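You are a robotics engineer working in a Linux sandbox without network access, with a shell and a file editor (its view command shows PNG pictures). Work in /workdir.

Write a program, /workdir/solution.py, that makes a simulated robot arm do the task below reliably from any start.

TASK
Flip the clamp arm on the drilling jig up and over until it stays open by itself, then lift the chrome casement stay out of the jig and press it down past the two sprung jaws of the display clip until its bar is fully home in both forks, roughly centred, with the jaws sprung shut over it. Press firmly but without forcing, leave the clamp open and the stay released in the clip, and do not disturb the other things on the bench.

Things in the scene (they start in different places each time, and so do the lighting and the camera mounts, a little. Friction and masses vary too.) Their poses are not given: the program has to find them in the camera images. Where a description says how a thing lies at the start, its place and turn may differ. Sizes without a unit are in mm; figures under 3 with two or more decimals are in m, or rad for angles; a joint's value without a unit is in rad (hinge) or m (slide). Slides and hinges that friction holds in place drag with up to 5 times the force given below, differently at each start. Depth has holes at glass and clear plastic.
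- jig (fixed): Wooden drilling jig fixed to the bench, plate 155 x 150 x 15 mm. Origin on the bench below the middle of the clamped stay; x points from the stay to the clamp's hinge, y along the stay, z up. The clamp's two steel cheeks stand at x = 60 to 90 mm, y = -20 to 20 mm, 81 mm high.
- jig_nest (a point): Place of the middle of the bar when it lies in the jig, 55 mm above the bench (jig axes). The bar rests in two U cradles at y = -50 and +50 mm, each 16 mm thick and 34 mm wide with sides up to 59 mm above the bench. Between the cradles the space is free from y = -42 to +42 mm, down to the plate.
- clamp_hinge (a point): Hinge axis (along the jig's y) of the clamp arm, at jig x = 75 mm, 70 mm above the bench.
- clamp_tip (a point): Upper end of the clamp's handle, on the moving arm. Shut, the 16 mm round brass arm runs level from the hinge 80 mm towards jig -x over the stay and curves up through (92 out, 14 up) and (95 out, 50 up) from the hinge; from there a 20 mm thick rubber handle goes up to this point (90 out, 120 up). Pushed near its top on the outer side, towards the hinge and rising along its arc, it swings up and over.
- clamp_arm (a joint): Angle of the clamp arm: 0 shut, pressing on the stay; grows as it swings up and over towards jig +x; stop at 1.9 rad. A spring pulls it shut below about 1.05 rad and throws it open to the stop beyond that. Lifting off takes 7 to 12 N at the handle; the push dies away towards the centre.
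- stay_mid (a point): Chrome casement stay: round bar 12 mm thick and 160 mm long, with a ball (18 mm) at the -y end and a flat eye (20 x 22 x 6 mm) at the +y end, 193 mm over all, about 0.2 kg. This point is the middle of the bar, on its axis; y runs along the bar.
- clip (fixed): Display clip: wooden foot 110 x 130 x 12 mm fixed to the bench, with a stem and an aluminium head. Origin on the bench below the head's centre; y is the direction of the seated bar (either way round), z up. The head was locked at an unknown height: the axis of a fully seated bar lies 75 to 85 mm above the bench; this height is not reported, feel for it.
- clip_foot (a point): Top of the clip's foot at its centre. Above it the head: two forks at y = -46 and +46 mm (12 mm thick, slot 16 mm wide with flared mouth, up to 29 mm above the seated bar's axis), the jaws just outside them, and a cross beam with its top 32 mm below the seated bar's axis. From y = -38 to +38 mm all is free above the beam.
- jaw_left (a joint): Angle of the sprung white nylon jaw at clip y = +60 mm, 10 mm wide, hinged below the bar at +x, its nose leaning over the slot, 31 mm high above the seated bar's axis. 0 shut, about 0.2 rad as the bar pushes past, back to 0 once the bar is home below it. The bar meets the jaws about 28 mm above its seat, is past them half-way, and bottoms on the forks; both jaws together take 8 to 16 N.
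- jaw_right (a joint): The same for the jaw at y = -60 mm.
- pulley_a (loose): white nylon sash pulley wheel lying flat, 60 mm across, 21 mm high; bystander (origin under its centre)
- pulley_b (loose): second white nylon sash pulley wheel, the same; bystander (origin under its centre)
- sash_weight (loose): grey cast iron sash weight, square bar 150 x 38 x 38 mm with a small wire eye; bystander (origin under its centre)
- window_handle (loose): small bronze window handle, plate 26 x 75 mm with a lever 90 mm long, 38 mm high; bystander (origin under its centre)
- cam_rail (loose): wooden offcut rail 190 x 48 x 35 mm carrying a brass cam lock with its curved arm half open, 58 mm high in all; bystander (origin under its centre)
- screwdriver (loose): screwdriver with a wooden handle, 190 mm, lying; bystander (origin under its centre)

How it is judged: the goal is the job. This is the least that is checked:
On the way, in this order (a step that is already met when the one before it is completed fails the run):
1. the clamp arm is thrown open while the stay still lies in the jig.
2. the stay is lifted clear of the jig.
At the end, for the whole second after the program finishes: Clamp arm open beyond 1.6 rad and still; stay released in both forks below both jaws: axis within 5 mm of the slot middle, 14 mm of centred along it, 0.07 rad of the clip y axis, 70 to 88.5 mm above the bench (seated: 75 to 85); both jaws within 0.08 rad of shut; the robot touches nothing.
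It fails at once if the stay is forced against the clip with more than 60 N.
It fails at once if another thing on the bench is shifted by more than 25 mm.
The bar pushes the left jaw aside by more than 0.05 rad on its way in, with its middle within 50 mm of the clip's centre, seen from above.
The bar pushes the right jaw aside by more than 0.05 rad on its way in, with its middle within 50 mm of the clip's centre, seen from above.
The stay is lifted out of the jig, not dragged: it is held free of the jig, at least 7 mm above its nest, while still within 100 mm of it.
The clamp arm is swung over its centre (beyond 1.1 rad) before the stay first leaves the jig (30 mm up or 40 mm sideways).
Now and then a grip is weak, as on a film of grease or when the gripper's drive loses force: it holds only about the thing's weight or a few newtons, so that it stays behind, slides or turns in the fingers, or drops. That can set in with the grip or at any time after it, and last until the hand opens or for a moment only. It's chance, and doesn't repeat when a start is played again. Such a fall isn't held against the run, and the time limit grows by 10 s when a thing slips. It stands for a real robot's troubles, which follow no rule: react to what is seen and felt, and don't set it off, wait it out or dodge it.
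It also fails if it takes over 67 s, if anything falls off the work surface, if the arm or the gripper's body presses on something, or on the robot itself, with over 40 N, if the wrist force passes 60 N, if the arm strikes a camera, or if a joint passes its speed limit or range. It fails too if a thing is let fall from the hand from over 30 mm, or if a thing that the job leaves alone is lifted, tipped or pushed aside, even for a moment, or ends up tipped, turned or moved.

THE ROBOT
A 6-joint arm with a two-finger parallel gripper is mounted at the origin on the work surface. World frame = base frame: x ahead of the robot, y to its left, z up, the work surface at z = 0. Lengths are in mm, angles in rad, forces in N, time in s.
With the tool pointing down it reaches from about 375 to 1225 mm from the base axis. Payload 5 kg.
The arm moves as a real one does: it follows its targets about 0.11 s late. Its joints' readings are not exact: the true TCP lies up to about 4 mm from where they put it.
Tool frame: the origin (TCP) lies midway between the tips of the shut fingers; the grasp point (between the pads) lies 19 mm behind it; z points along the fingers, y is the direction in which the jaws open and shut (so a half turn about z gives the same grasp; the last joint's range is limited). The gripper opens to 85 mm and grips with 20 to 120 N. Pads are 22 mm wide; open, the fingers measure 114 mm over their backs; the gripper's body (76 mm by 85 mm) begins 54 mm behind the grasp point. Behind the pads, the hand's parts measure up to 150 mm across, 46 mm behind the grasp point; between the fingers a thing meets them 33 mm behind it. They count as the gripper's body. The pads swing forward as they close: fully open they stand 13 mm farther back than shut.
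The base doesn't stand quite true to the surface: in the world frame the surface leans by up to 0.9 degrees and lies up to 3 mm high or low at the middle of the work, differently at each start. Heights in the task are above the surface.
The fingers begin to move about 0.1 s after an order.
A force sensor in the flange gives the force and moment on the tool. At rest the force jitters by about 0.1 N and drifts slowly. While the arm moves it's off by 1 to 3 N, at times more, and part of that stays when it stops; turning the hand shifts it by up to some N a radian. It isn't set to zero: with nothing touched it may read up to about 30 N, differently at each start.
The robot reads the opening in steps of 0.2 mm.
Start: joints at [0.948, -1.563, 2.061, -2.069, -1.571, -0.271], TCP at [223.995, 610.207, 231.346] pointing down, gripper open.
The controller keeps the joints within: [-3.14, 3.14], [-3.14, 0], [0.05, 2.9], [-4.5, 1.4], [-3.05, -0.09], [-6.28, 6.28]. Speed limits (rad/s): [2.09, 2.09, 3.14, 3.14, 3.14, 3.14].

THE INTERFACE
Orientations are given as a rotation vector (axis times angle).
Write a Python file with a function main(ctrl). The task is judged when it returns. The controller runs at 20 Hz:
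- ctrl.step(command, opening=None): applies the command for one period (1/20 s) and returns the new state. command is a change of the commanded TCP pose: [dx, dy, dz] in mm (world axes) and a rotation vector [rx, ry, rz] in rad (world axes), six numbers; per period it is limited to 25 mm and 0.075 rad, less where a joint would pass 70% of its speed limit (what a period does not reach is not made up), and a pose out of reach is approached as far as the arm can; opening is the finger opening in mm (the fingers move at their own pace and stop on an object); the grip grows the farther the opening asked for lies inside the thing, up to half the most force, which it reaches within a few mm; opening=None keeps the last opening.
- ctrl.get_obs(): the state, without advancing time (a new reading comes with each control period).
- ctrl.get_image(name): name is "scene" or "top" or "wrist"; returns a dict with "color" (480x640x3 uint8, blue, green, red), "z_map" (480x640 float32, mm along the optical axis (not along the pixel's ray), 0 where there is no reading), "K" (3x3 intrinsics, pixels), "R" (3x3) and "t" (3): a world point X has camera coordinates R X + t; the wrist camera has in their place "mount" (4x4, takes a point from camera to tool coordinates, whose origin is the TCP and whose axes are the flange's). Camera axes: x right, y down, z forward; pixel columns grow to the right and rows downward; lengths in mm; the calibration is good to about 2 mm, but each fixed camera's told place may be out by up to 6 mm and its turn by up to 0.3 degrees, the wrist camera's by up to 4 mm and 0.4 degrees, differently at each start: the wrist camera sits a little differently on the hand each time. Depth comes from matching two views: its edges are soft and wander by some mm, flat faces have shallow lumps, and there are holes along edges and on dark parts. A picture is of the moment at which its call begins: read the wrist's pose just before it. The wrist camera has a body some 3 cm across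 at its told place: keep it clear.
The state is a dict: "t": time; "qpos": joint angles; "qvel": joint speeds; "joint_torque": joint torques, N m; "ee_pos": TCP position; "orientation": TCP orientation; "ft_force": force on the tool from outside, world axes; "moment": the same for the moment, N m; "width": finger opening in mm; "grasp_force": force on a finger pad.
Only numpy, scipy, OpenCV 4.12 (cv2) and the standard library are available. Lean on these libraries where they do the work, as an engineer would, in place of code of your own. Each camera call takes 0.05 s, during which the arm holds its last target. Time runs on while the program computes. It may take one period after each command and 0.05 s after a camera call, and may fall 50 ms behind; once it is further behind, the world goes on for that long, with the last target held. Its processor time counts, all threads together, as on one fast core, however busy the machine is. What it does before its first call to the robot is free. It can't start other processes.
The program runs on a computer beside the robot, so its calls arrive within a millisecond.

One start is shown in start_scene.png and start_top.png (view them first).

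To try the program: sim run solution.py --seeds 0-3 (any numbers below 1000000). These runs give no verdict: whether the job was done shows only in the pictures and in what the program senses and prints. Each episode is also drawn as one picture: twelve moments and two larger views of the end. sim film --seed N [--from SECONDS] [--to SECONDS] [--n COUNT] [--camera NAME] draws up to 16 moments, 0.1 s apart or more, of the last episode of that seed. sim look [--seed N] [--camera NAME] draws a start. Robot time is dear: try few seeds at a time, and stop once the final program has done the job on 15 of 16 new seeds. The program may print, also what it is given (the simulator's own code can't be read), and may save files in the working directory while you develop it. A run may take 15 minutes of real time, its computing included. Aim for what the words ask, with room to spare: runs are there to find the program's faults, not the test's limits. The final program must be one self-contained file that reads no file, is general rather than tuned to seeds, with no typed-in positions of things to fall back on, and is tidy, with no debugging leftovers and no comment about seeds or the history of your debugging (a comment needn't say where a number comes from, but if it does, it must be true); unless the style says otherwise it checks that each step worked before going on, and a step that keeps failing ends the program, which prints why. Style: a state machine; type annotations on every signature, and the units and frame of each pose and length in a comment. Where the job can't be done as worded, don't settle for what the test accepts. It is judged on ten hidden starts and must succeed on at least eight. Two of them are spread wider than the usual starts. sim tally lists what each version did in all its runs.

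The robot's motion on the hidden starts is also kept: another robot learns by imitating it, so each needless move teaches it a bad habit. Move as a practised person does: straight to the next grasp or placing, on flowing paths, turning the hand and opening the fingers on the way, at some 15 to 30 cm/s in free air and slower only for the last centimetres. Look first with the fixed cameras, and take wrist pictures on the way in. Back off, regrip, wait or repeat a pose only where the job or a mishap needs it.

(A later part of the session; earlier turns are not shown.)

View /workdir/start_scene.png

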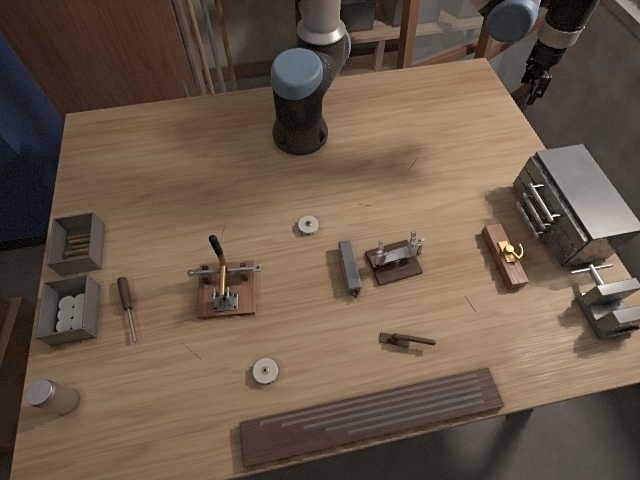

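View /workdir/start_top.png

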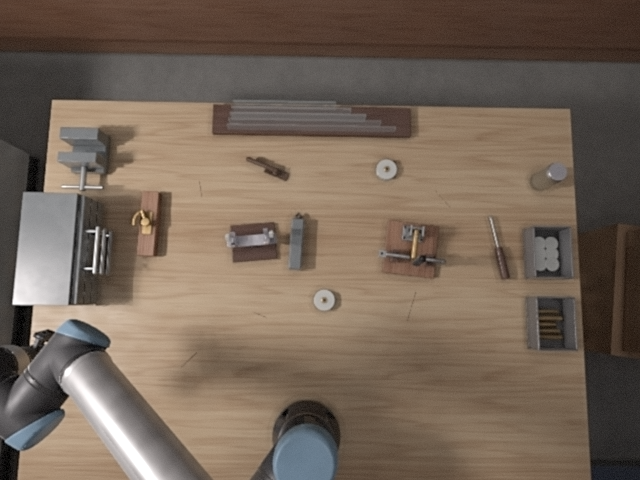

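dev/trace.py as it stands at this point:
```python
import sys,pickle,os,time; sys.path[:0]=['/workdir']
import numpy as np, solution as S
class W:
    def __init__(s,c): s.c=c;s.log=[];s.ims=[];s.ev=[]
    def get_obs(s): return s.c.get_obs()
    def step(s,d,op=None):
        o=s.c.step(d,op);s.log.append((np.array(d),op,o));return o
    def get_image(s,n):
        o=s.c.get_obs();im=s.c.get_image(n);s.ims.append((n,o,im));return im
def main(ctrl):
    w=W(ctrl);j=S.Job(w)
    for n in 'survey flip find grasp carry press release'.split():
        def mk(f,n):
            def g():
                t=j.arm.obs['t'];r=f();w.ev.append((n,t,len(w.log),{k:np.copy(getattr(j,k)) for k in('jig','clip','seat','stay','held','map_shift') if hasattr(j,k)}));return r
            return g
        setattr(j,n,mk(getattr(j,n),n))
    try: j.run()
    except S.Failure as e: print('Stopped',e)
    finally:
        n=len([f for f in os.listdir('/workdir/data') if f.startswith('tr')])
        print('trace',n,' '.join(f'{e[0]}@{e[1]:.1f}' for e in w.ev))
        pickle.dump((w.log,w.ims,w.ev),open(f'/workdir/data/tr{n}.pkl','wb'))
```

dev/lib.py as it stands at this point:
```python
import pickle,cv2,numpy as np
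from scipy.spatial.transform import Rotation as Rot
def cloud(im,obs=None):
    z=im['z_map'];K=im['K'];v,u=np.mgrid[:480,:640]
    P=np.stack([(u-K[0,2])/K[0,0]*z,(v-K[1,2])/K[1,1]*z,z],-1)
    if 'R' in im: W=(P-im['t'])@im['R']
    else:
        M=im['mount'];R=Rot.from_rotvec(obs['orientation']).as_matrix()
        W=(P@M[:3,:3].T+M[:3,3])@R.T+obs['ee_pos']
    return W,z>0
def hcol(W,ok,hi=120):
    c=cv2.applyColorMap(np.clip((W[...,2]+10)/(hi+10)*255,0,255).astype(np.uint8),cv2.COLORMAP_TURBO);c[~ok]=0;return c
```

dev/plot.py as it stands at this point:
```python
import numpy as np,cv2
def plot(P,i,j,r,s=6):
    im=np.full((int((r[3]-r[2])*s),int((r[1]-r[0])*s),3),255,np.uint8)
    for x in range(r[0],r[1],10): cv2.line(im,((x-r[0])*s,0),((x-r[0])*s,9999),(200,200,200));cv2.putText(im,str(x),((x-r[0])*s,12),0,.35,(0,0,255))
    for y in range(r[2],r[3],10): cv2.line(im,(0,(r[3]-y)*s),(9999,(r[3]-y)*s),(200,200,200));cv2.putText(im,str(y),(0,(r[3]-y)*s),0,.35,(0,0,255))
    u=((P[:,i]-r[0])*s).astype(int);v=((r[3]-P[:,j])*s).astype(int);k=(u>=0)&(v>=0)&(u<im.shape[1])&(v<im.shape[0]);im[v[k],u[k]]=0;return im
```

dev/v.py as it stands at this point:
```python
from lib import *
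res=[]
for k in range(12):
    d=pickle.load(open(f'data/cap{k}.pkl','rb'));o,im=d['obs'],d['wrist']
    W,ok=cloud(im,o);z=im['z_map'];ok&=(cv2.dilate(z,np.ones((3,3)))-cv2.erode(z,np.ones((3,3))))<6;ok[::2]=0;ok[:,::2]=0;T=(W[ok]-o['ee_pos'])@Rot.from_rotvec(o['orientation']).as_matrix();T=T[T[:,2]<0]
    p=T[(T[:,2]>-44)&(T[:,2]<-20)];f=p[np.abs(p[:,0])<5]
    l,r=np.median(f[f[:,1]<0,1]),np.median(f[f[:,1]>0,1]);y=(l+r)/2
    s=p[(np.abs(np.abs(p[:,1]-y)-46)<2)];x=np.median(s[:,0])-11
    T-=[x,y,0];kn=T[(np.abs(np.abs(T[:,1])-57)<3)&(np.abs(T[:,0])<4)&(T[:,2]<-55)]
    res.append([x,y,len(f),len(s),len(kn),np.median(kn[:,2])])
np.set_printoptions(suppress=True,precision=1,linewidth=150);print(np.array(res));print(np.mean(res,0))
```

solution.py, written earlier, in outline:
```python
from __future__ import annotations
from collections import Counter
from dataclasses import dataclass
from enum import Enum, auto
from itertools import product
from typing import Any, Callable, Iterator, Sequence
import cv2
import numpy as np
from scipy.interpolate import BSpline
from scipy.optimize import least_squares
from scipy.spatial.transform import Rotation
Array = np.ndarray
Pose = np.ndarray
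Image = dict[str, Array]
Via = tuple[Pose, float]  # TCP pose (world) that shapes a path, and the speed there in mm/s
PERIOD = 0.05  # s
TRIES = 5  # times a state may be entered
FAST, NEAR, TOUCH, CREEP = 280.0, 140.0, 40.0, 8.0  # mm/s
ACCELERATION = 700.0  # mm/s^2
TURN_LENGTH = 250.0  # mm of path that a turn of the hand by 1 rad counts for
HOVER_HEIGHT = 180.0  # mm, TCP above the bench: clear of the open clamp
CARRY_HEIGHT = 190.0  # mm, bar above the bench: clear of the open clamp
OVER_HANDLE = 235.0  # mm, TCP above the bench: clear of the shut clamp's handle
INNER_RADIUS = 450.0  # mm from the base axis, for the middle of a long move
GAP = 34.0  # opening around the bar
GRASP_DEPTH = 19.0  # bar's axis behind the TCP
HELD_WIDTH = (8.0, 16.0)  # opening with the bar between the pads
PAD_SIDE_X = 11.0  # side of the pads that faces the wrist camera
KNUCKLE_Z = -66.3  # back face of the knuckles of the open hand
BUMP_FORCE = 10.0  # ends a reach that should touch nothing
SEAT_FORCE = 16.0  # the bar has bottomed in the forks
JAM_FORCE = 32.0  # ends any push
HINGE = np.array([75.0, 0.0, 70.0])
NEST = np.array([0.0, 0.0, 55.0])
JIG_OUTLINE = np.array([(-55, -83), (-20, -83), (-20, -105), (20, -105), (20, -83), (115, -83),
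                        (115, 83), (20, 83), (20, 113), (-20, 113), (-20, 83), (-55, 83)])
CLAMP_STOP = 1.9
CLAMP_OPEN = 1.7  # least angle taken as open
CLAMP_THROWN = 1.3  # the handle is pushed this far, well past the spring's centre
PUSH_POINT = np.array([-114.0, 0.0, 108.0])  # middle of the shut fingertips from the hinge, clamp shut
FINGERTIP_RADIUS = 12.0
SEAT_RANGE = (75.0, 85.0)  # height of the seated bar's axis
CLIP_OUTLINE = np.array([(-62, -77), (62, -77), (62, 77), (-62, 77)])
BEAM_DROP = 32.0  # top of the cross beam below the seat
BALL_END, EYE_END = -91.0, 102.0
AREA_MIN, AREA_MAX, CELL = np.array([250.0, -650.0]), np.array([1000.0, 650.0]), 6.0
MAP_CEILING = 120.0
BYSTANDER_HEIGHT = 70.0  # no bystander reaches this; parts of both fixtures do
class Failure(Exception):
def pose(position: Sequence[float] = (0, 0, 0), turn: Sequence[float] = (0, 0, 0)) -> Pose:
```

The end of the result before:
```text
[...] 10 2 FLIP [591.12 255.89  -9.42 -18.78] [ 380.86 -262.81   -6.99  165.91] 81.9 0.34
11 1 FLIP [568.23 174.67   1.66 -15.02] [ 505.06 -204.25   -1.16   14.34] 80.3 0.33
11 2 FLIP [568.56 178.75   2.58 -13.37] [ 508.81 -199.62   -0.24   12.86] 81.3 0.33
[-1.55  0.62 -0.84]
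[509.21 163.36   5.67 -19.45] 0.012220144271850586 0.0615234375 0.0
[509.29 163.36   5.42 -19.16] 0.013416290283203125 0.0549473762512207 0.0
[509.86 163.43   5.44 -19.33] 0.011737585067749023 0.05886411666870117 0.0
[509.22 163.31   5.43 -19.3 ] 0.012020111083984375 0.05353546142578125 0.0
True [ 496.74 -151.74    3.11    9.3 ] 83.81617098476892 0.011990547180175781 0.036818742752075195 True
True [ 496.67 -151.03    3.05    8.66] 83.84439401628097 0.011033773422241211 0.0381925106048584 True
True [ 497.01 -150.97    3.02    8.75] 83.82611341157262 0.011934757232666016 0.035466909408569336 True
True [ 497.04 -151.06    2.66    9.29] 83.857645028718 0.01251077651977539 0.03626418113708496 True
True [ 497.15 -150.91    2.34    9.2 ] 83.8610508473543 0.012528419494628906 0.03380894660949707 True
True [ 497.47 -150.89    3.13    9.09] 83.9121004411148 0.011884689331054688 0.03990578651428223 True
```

```bash
cd /workdir; sim run dev/trace.py --seeds 0
cat > dev/show.py <<'E'
import sys,pickle,numpy as np
np.set_printoptions(suppress=True,precision=1,linewidth=200,sign=' ')
log,ims,ev=pickle.load(open(f'data/tr{sys.argv[1]}.pkl','rb'))
a,b,st=(float(sys.argv[2]),float(sys.argv[3]),int(sys.argv[4])) if len(sys.argv)>2 else (0,99,2)
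f0=log[0][2]['ft_force'];pt=0
for i,(d,op,o) in enumerate(log):
    gap=o['t']-pt>.051;pt=o['t']
    if a<=o['t']<=b and (i%st==0 or gap): print(f"{o['t']:.2f}{'*' if gap else ' '} v={np.linalg.norm(d[:3])*20:4.0f}",o['ee_pos'],o['ft_force']-f0,f"w={o['width']:.1f} g={o['grasp_force']:.0f}")
for e in ev: print(e[0],round(e[1],2),e[3].get('seat'),e[3]['held'][:3,3] if 'held' in e[3] else '',e[3]['held'][:3,1]*57.3 if 'held' in e[3] else '')
E
python3 dev/show.py 0
```

```text
seed 0: ran (17.12 s, 0.17 s of it while the program computed)
  peaks (forces smoothed over 0.04 s; joint_speed as a share of its limit): {'wrist_N': 19.19, 'joint_speed': 0.3}
  printed:
    11.7 s: the bar is not home
    15.8 s: the stay is home, -1.4 mm across, -2.1 mm along, -0.2 mm over the seat at 83.9 mm
    trace 0 survey@0.0 flip@0.0 grasp@5.7 carry@6.9 press@9.1 release@10.7 grasp@11.7 press@12.9 release@14.8
seed 0 drawn, picture: /workdir/pics/film_14_0.png
1 run
0.37* v=  51 [ 224.1  610.1  231.4] [ 0.  0.  0.] w=85.5 g=0
0.47  v=  63 [ 225.5  607.8  231.5] [-0.5 -0.1 -0.7] w=79.9 g=0
0.57  v= 160 [ 228.8  602.1  231.8] [-0.5  1.4 -1.5] w=66.2 g=0
0.67  v= 229 [ 235.9  590.4  232.5] [-0.8  1.1  0. ] w=51.5 g=0
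0.77  v= 279 [ 246.7  572.5  233.7] [-2.1  0.4  1.4] w=36.2 g=0
0.87  v= 278 [ 260.1  550.2  235. ] [-0.5 -0.7 -0.8] w=20.2 g=0
0.97  v= 276 [ 274.3  526.6  236.2] [-1.  -0.8 -1.1] w=4.7 g=0
1.07  v= 273 [ 288.4  502.9  237.4] [-0.1  0.9 -0.1] w=0.0 g=0
1.17  v= 269 [ 302.4  479.5  238.4] [ 0.3 -0.2 -0.8] w=0.0 g=0
1.27  v= 264 [ 316.2  456.3  239.3] [-0.4  0.  -0.1] w=0.0 g=0
1.37  v= 259 [ 329.8  433.6  240.1] [-0.2  1.7 -1.1] w=0.0 g=0
1.47  v= 253 [ 343.2  411.3  240.7] [ 0.1 -0.2 -0.3] w=0.0 g=0
1.57  v= 246 [ 356.2  389.4  241.2] [-0.9 -0.1 -0.2] w=0.0 g=0
1.67  v= 238 [ 368.9  368.2  241.4] [ 0.3 -0.5 -0.1] w=0.0 g=0
1.77  v= 229 [ 381.2  347.6  241.6] [-0.2  1.1 -1. ] w=0.0 g=0
1.87  v= 219 [ 393.   327.7  241.5] [ 0.4 -0.1 -0.4] w=0.0 g=0
1.97  v= 208 [ 404.3  308.7  241.3] [ 1.  -0.8 -0.4] w=0.0 g=0
2.07  v= 197 [ 415.2  290.6  240.9] [-0.  -1.  -0.8] w=0.0 g=0
2.17  v= 185 [ 425.4  273.4  240.3] [-0.4 -0.2 -0.6] w=0.0 g=0
2.27  v= 172 [ 435.   257.3  239.6] [-0.5  0.1  0.6] w=0.0 g=0
2.37  v= 158 [ 444.   242.3  238.7] [-0.6 -0.5 -0.7] w=0.0 g=0
2.47  v= 144 [ 452.2  228.4  237.6] [ 0.1  0.  -0. ] w=0.0 g=0
2.57* v= 144 [ 458.5  217.8  236.6] [ 0.2 -0.1  0.2] w=0.0 g=0
2.62  v= 124 [ 460.9  213.7  236.2] [-0.2  0.4  0.2] w=0.0 g=0
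2.72  v= 142 [ 465.5  204.1  232.6] [ 1.   0.7  0.2] w=0.0 g=0
2.82  v= 142 [ 465.5  196.4  222.6] [ 0.9 -0.6  0.7] w=0.0 g=0
2.92  v= 141 [ 462.1  191.7  210. ] [ 1.2 -0.2 -0. ] w=0.0 g=0
3.02  v= 136 [ 457.8  188.5  196.9] [-0.4 -1.8  0.9] w=0.0 g=0
3.12  v=  96 [ 455.   185.3  184.1] [-0.2 -0.3 -0.8] w=0.0 g=0
3.22  v=  98 [ 456.8  181.9  174.9] [-1.1 -0.9 -0.3] w=0.0 g=0
3.32  v=  78 [ 463.9  178.7  171.8] [ 0.2 -1.3 -0.6] w=0.0 g=0
3.42  v=  92 [ 471.4  175.9  172.5] [-0.9 -0.5 -0.8] w=0.0 g=0
3.52  v= 113 [ 477.8  173.6  176.7] [-12.5   3.4   4.7] w=-0.0 g=7
3.62  v= 139 [ 485.7  170.8  183.5] [-8.5  0.4 -0.7] w=-0.0 g=4
3.72  v= 166 [ 495.7  167.3  191.2] [-5.5  0.1 -3.7] w=-0.0 g=2
3.82  v= 177 [ 508.4  162.8  199.5] [-3.3  0.8 -2.5] w=-0.0 g=2
3.92  v= 179 [ 523.2  157.7  207. ] [-4.2  1.4 -2.5] w=-0.0 g=2
4.02  v= 179 [ 539.2  152.1  213. ] [-4.4  2.1 -0.4] w=-0.0 g=1
4.12  v= 179 [ 555.7  146.3  217. ] [-2.7 -0.4 -0.2] w=-0.0 g=1
4.22  v= 179 [ 572.6  140.4  219.1] [-2.2 -0.4  1.2] w=-0.0 g=1
4.32  v= 179 [ 589.5  134.4  219.1] [-2.4  0.6  0.3] w=-0.0 g=1
4.42  v= 179 [ 606.3  128.5  217. ] [-2.1  0.6  0.6] w=-0.0 g=0
4.52  v= 157 [ 622.8  122.8  212.8] [-0.2 -0.3 -0.1] w=-0.0 g=0
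4.62  v=  88 [ 637.   117.8  207.5] [ 0.3 -1.  -0.3] w=0.0 g=0
4.72  v=  21 [ 646.   114.6  203.3] [ 0.7 -1.  -0.1] w=0.0 g=0
4.82  v=  46 [ 649.   113.5  201.6] [ 0.7 -0.7 -0.6] w=0.0 g=0
4.92  v= 129 [ 645.8  114.7  201.6] [ 1.9 -0.8 -0.1] w=13.3 g=0
5.02  v= 203 [ 635.7  118.2  202.3] [ 2.  -1.4 -0.3] w=28.2 g=0
5.12  v= 271 [ 618.6  124.2  203. ] [ 0.7 -1.1 -0.5] w=34.0 g=0
5.22  v= 262 [ 595.5  132.4  202.7] [ 1.9 -1.7  0.6] w=34.0 g=0
5.32  v= 237 [ 571.1  141.   200.2] [ 0.4 -0.6 -1.2] w=34.0 g=0
5.42  v= 200 [ 549.   148.8  194.9] [-1.   0.2 -0.7] w=34.0 g=0
5.52  v= 155 [ 531.1  155.1  186.4] [-1.3 -1.3  1.6] w=34.0 g=0
5.62* v= 155 [ 520.   158.9  177.5] [-0.7 -0.2  0.1] w=34.0 g=0
5.67  v= 155 [ 516.8  160.1  174.2] [ 2.2 -0.8  1.7] w=34.0 g=0
5.77  v= 130 [ 508.3  163.2  164.1] [ 0.1 -0.8  0.6] w=34.0 g=0
5.87  v= 122 [ 502.8  165.7  152.5] [-1.  -0.7  0.3] w=34.0 g=0
5.97  v= 194 [ 506.1  166.   141.6] [ 1.  -0.4  2.6] w=34.0 g=0
6.07  v= 264 [ 509.9  165.7  124.8] [ 0.7  0.4  1.9] w=34.0 g=0
6.17  v= 214 [ 510.9  165.7  101.4] [ 0.  -1.   0.8] w=34.0 g=0
6.27  v= 143 [ 510.6  165.7   78.9] [-1.  -1.1 -1. ] w=34.0 g=0
6.37  v=  88 [ 510.4  165.8   62.6] [-0.1 -0.9 -0.9] w=34.0 g=0
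6.47  v=  58 [ 510.4  165.8   52.1] [-0.6 -0.7 -0.3] w=34.0 g=0
6.57  v=  19 [ 510.5  165.9   45.4] [-0.5 -1.  -0.8] w=34.0 g=0
6.67  v=   0 [ 510.4  165.9   42.2] [ 0.5 -0.2 -0.3] w=34.0 g=0
6.77  v=   0 [ 510.5  165.9   41.6] [ 0.1 -0.2 -0.2] w=20.6 g=0
6.87  v=   0 [ 510.7  165.9   41.7] [-1.  -0.1  2.8] w=10.0 g=58
6.97  v=  19 [ 510.7  165.9   41.7] [-0.1 -0.1  1.1] w=10.0 g=58
7.07  v=  82 [ 510.3  165.9   43.2] [-0.3 -0.2 -3.7] w=10.0 g=58
7.17  v= 103 [ 510.2  165.9   49.3] [ 0.4  0.4 -2.5] w=10.0 g=58
7.27  v= 152 [ 510.3  165.9   58.9] [-0.2  0.4 -3.8] w=10.0 g=58
7.37  v= 222 [ 510.3  165.9   72.8] [ 0.6 -0.1 -4. ] w=10.0 g=58
7.47  v= 274 [ 510.3  165.9   93. ] [-0.1  0.4 -4.2] w=10.0 g=58
7.57  v= 258 [ 510.6  165.8  118.6] [ 0.5  0.3 -4.1] w=10.0 g=58
7.67  v= 192 [ 510.8  163.1  144.1] [-0.7  1.7 -2.5] w=10.0 g=58
7.77  v= 227 [ 510.4  153.1  162. ] [-0.3  2.3 -1.1] w=10.0 g=58
7.87  v= 261 [ 509.6  134.   169.8] [ 0.2  1.3 -1. ] w=10.0 g=58
7.97  v= 261 [ 508.3  109.4  171.3] [-0.3  0.3 -2.2] w=10.0 g=58
8.07  v= 261 [ 507.    83.6  171.6] [-1.5  1.1 -2.8] w=10.0 g=58
8.17  v= 261 [ 505.8   57.5  171.8] [-2.3 -0.1 -2.3] w=10.0 g=58
8.27  v= 261 [ 504.6   31.5  172. ] [-0.7  0.1 -3. ] w=10.0 g=58
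8.37  v= 261 [ 503.5    5.5  172.2] [-1.9 -1.5 -3. ] w=10.0 g=58
8.47  v= 258 [502.4 -20.6 172.3] [-2.3 -0.5 -2.8] w=10.0 g=58
8.57  v= 250 [501.2 -46.4 171.8] [-0.8 -0.9 -3.6] w=10.0 g=58
8.67  v= 233 [500.1 -71.4 170.3] [-2.  -1.2 -3.8] w=10.0 g=58
8.77  v= 205 [499.  -94.8 167.4] [-0.7 -0.8 -2.6] w=10.0 g=58
8.87  v= 163 [ 498.1 -115.3  162.6] [-3.1 -1.  -3.4] w=10.0 g=58
8.97  v= 110 [ 497.4 -130.9  155.5] [-3.  -2.9 -1.3] w=10.0 g=58
9.07* v= 110 [ 496.7 -139.1  148.4] [-3.3 -1.2 -2.2] w=10.0 g=58
9.12  v= 126 [ 496.7 -141.6  145.6] [-3.  -0.6 -1.1] w=10.0 g=58
9.22  v= 133 [ 497.1 -147.5  136.9] [-3.7 -1.9 -2.6] w=10.0 g=58
9.32  v=  99 [ 498.4 -151.1  125.2] [-2.2 -0.8 -2.7] w=10.0 g=58
9.42  v=  68 [ 498.8 -151.9  114.5] [-2.8 -1.3 -2.6] w=10.0 g=58
9.52  v=  50 [ 498.7 -151.9  106.7] [-3.  -0.7 -3.1] w=10.0 g=58
9.62  v=  42 [ 498.7 -151.9  101.1] [-1.9 -0.9 -2.3] w=10.0 g=58
9.72  v=  40 [ 498.7 -152.    96.6] [-7.8 -1.9  1. ] w=10.0 g=59
9.82  v=  40 [ 498.6 -152.1   92.6] [-9.7 -2.   4.4] w=10.0 g=59
9.92  v=  40 [ 498.5 -152.2   88.6] [-13.3  -2.5   8.6] w=10.0 g=60
10.02  v=  40 [ 498.5 -152.3   84.8] [-18.7  -3.1  14.6] w=10.0 g=60
10.12  v=  38 [ 498.3 -152.1   80.6] [-8.8 -3.  -3.6] w=10.0 g=59
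10.22  v=  29 [ 498.2 -152.    76.7] [-12.3  -2.3   5.4] w=10.0 g=60
10.32  v=  19 [ 498.2 -151.8   73.4] [-5.6 -1.9 -6. ] w=10.0 g=59
10.42  v=  15 [ 498.3 -151.8   71.3] [-3.9 -0.6 -3.7] w=10.0 g=59
10.52  v=  13 [ 498.6 -151.9   69.8] [-2.7 -0.4 -2.6] w=10.0 g=59
10.62  v=  11 [ 498.6 -151.9   68.5] [-2.6 -0.7 -2.1] w=10.0 g=59
10.72  v=  10 [ 498.8 -152.    67.6] [-5.2  1.5 13.8] w=10.0 g=61
10.82  v=   0 [ 499.3 -152.3   67.6] [-2.9  0.2  8. ] w=10.0 g=60
10.92  v=   0 [ 498.9 -152.1   67.6] [-2.6 -0.5  0.2] w=16.0 g=0
11.02  v=  18 [ 498.8 -152.    67.6] [-2.6 -0.6 -0.2] w=30.6 g=0
11.12  v=  87 [ 498.7 -152.    69.2] [-3.4 -1.3 -1.5] w=34.0 g=0
11.22  v= 151 [ 498.6 -151.9   76.1] [-3.7 -0.2 -2.8] w=34.0 g=0
11.32  v= 177 [ 498.7 -152.    89.1] [-3.1 -1.6 -1. ] w=34.0 g=0
11.42  v= 208 [ 498.8 -152.   105.9] [-2.7 -2.1 -2.3] w=34.0 g=0
11.52  v= 157 [ 498.9 -152.1  125.1] [-2.8 -1.1 -0.8] w=34.0 g=0
11.62  v=  87 [ 499.1 -152.2  142. ] [-3.2 -1.2  0.7] w=34.0 g=0
11.72  v=  24 [ 499.1 -152.2  152.7] [-2.3 -1.2  0.8] w=34.0 g=0
11.82* v=  19 [ 499.  -152.2  156.8] [-2.6 -0.8 -0. ] w=34.0 g=0
11.87  v=  50 [ 499.  -152.2  157. ] [-2.8 -0.8  0. ] w=34.0 g=0
11.97  v= 117 [ 499.  -152.3  153.4] [-2.5 -0.8  0.4] w=34.0 g=0
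12.07  v= 183 [ 498.9 -152.7  143.5] [-2.1 -0.9  1. ] w=34.0 g=0
12.17  v= 224 [ 498.9 -153.   127.2] [-3.  -1.  -0.3] w=34.0 g=0
12.27  v= 158 [ 498.7 -153.   106.6] [-3.3 -0.1 -1. ] w=34.0 g=0
12.37  v=  93 [ 498.4 -152.8   89.3] [-2.7 -0.3 -1.3] w=34.0 g=0
12.47  v=  56 [ 498.3 -152.7   78. ] [-2.9  0.2 -0.2] w=34.0 g=0
12.57  v=  18 [ 498.3 -152.6   71.2] [-2.6  0.4 -0.4] w=34.0 g=0
12.67  v=   0 [ 498.3 -152.6   68.1] [-2.9 -0.9 -0.5] w=34.0 g=0
12.77  v=   0 [ 498.4 -152.7   67.6] [-2.5 -0.5  0.1] w=20.6 g=0
12.87  v=   0 [ 498.5 -152.8   67.6] [-3.   0.2  3.2] w=10.0 g=58
12.97  v=   3 [ 498.5 -152.8   67.6] [-2.9 -0.2  3.2] w=10.0 g=58
13.07  v=   5 [ 498.5 -152.8   67.5] [-3.7  1.   8.1] w=10.0 g=59
13.17  v=   5 [ 498.6 -152.9   67.3] [-4.   0.2  9.1] w=10.0 g=59
13.27  v=   5 [ 498.6 -152.9   67. ] [-3.1 -0.5  8.8] w=10.0 g=60
13.37  v=   5 [ 498.5 -152.9   66.6] [-2.3 -0.7  9.2] w=10.0 g=60
13.47  v=   5 [ 498.4 -152.9   66.1] [-2.6 -0.6  9.3] w=10.0 g=61
13.57  v=   5 [ 498.3 -152.9   65.7] [-2.3 -0.8  9.2] w=10.0 g=62
13.67  v=   5 [ 498.2 -152.8   65.2] [-1.4 -1.2  9.2] w=10.0 g=62
13.77  v=   5 [ 498.  -152.8   64.8] [-1.3 -1.2  9.5] w=10.0 g=63
13.87  v=   5 [ 497.9 -152.7   64.3] [-1.5 -1.1  9.8] w=10.0 g=64
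13.97  v=   5 [ 497.7 -152.7   63.9] [-2.  -1.1 10. ] w=10.0 g=64
14.07  v=   5 [ 497.6 -152.6   63.4] [-1.4 -0.7 10.1] w=10.0 g=65
14.17  v=   5 [ 497.5 -152.6   62.9] [-1.1 -0.6 10.1] w=10.0 g=66
14.27  v=   5 [ 497.3 -152.5   62.5] [-1.2 -1.  10. ] w=10.0 g=66
14.37  v=   5 [ 497.2 -152.5   62. ] [ 0.3 -0.6  9.9] w=10.0 g=67
14.47  v=   5 [ 497.2 -152.5   61.6] [ 1.8 -0.8 10.2] w=10.0 g=68
14.57  v=   5 [ 497.1 -152.4   61.2] [ 2.7 -0.7 10.3] w=10.0 g=68
14.67  v=   5 [ 497.1 -152.4   60.8] [ 4.1 -0.3  9.8] w=10.0 g=69
14.77  v=   3 [ 497.  -152.4   60.4] [  5.1   0.2  10. ] w=10.0 g=70
14.87  v=   0 [ 497.2 -152.4   60.4] [ 1.7  0.7  3.1] w=10.0 g=69
14.97  v=   0 [ 497.1 -152.4   60.5] [-2.5 -0.7  0.2] w=16.0 g=0
15.07  v=  18 [ 497.  -152.4   60.4] [-2.5 -0.6 -0.1] w=30.9 g=0
15.17  v=  87 [ 496.9 -152.3   62.1] [-3.2 -0.5 -1. ] w=34.0 g=0
15.27  v= 151 [ 496.8 -152.2   69. ] [-2.6 -0.6 -1.7] w=34.0 g=0
15.37  v= 177 [ 496.9 -152.3   81.9] [-2.2 -1.3 -1.5] w=34.0 g=0
15.47  v= 208 [ 497.  -152.4   98.7] [-2.8 -0.5 -1.2] w=34.0 g=0
15.57  v= 157 [ 497.1 -152.4  118. ] [-1.7 -1.1 -0. ] w=34.0 g=0
15.67  v=  87 [ 497.3 -152.5  134.9] [-1.4 -0.6 -0.1] w=34.0 g=0
15.77  v=  24 [ 497.3 -152.6  145.5] [-2.3 -0.6  0.3] w=34.0 g=0
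survey 0.0 83.35906548579905  
flip 0.0 83.35906548579905  
grasp 5.67 83.35906548579905 [ -0.    0.  -18.9] [57.3 -0.   0. ]
carry 6.92 83.81129713554246 [  1.    0.1 -19. ] [57.3 -0.3  0.2]
press 9.07 83.81129713554246 [  1.    0.1 -19. ] [57.3 -0.3  0.2]
release 10.72 84.24158370509174 [  1.    0.1 -19. ] [57.3 -0.3  0.2]
grasp 11.72 84.24158370509174 [  0.1   0.  -18.9] [57.3  0.  -0. ]
press 12.92 84.24158370509174 [  0.1   0.  -18.9] [57.3  0.  -0. ]
release 14.77 83.9270075905311 [  0.1   0.  -18.9] [57.3  0.  -0. ]
```

View /workdir/pics/film_14_0.png

```bash
cd /workdir; cat > dev/re.py.txt <<'E'
E
rm dev/re.py.txt; cat > dev/replay.py <<'E'
import sys,time; sys.path[:0]=['/workdir','/workdir/dev']
import solution as S, pickle, numpy as np, cv2
from lib import cloud,hcol
np.set_printoptions(suppress=True,precision=2,linewidth=170)
class C:
    def get_image(s,n): return s.d[n]
    def get_obs(s): return s.d['obs']
c=C();j=S.Job(c)
def load(n):
    log,ims,ev=pickle.load(open(f'/workdir/data/tr{n}.pkl','rb'))
    c.d={k:im for k,o,im in ims[:3]};c.d['obs']=ims[0][1];j.arm=S.Arm(c);j.mount_shift=S.mount_error(c.d['wrist']);j.entries[S.State.SURVEY]=1;j.survey()
    return log,ims,ev
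def at(ims,ev,k):
    n,o,im=ims[k];e=[e for e in ev if e[1]<=o['t']][-1]
    for a,b in e[3].items(): setattr(j,a,b if b.ndim else float(b))
    c.d={'obs':o,'wrist':im};j.look()
E
cat > dev/v.py <<'E'
from replay import *
from plot import plot
log,ims,ev=load(0)
cv2.imwrite('dev/a.png',np.vstack([np.hstack([ims[k][2]['color'],ims[k+1][2]['color']]) for k in (4,6)]))
r=[]
for k in (6,7):
    at(ims,ev,k);j.refit_clip(j.view.points);s=j.stay_in_view();print(np.linalg.inv(j.clip)@s,j.seat,j.jaws_shut())
    P=S.inward(j.clip,j.view.points);P=P[P[:,2]>60];r.append(np.hstack([plot(P,1,0,(-110,110,-30,30),4),plot(P,1,2,(-110,110,60,120),4)]))
cv2.imwrite('dev/b.png',np.vstack(r))
E
python3 dev/v.py
```

View /workdir/dev/a.png

View /workdir/dev/b.png

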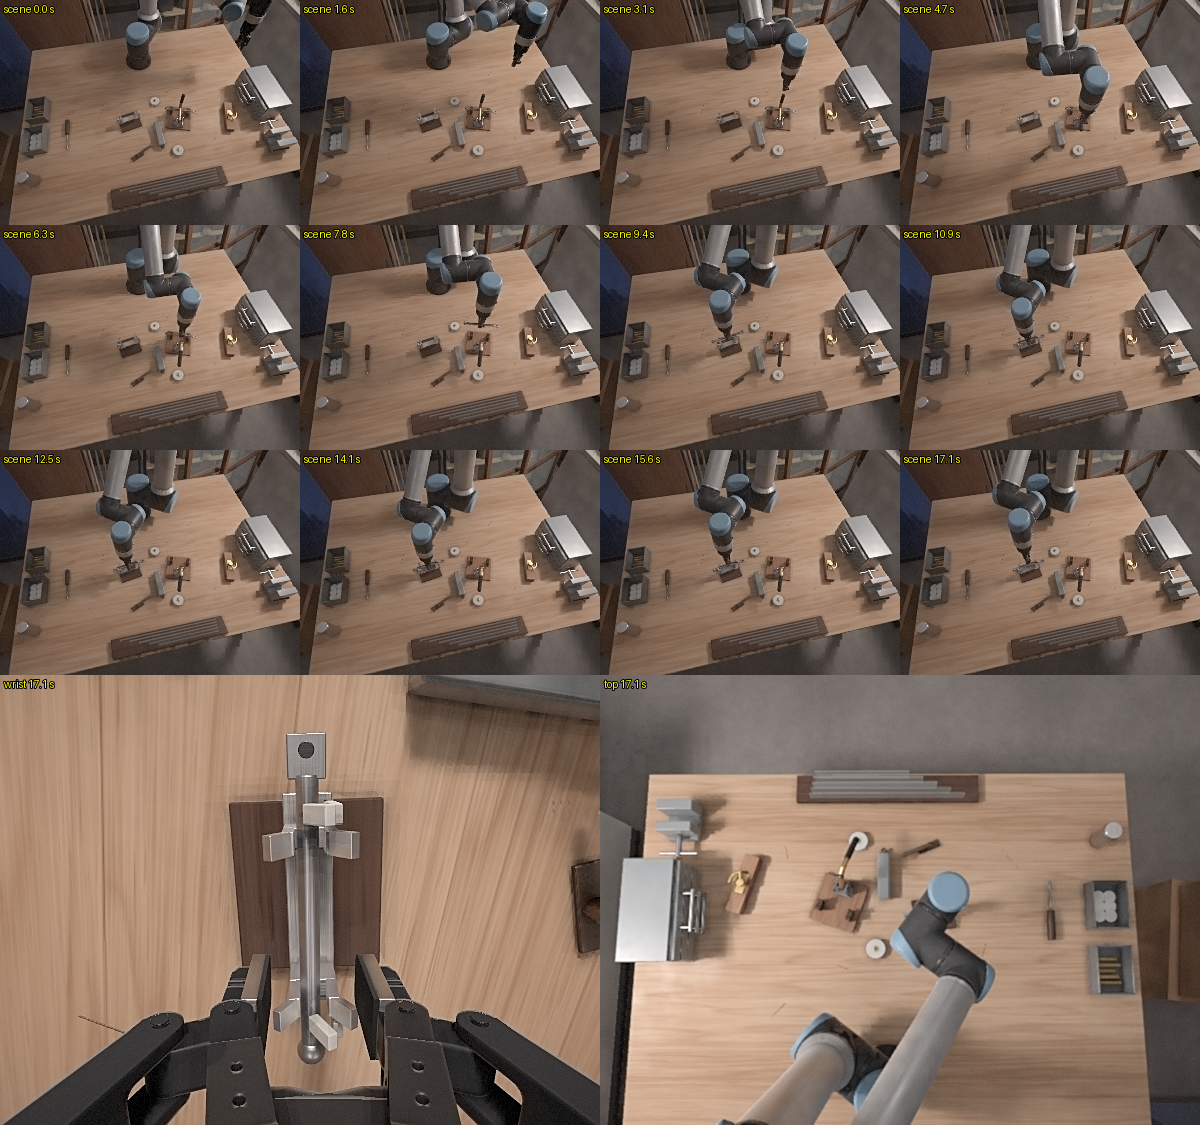

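```text
[[ 1.   -0.05 -0.07  2.44]
 [ 0.05  1.   -0.   -1.61]
 [ 0.07  0.    1.   83.73]
 [ 0.    0.    0.    1.  ]] 84.26615856904026 True
[[ 1.    0.01 -0.01 -1.63]
 [-0.01  1.   -0.   -3.51]
 [ 0.01  0.    1.   83.8 ]
 [ 0.    0.    0.    1.  ]] 83.93317930167329 True
```

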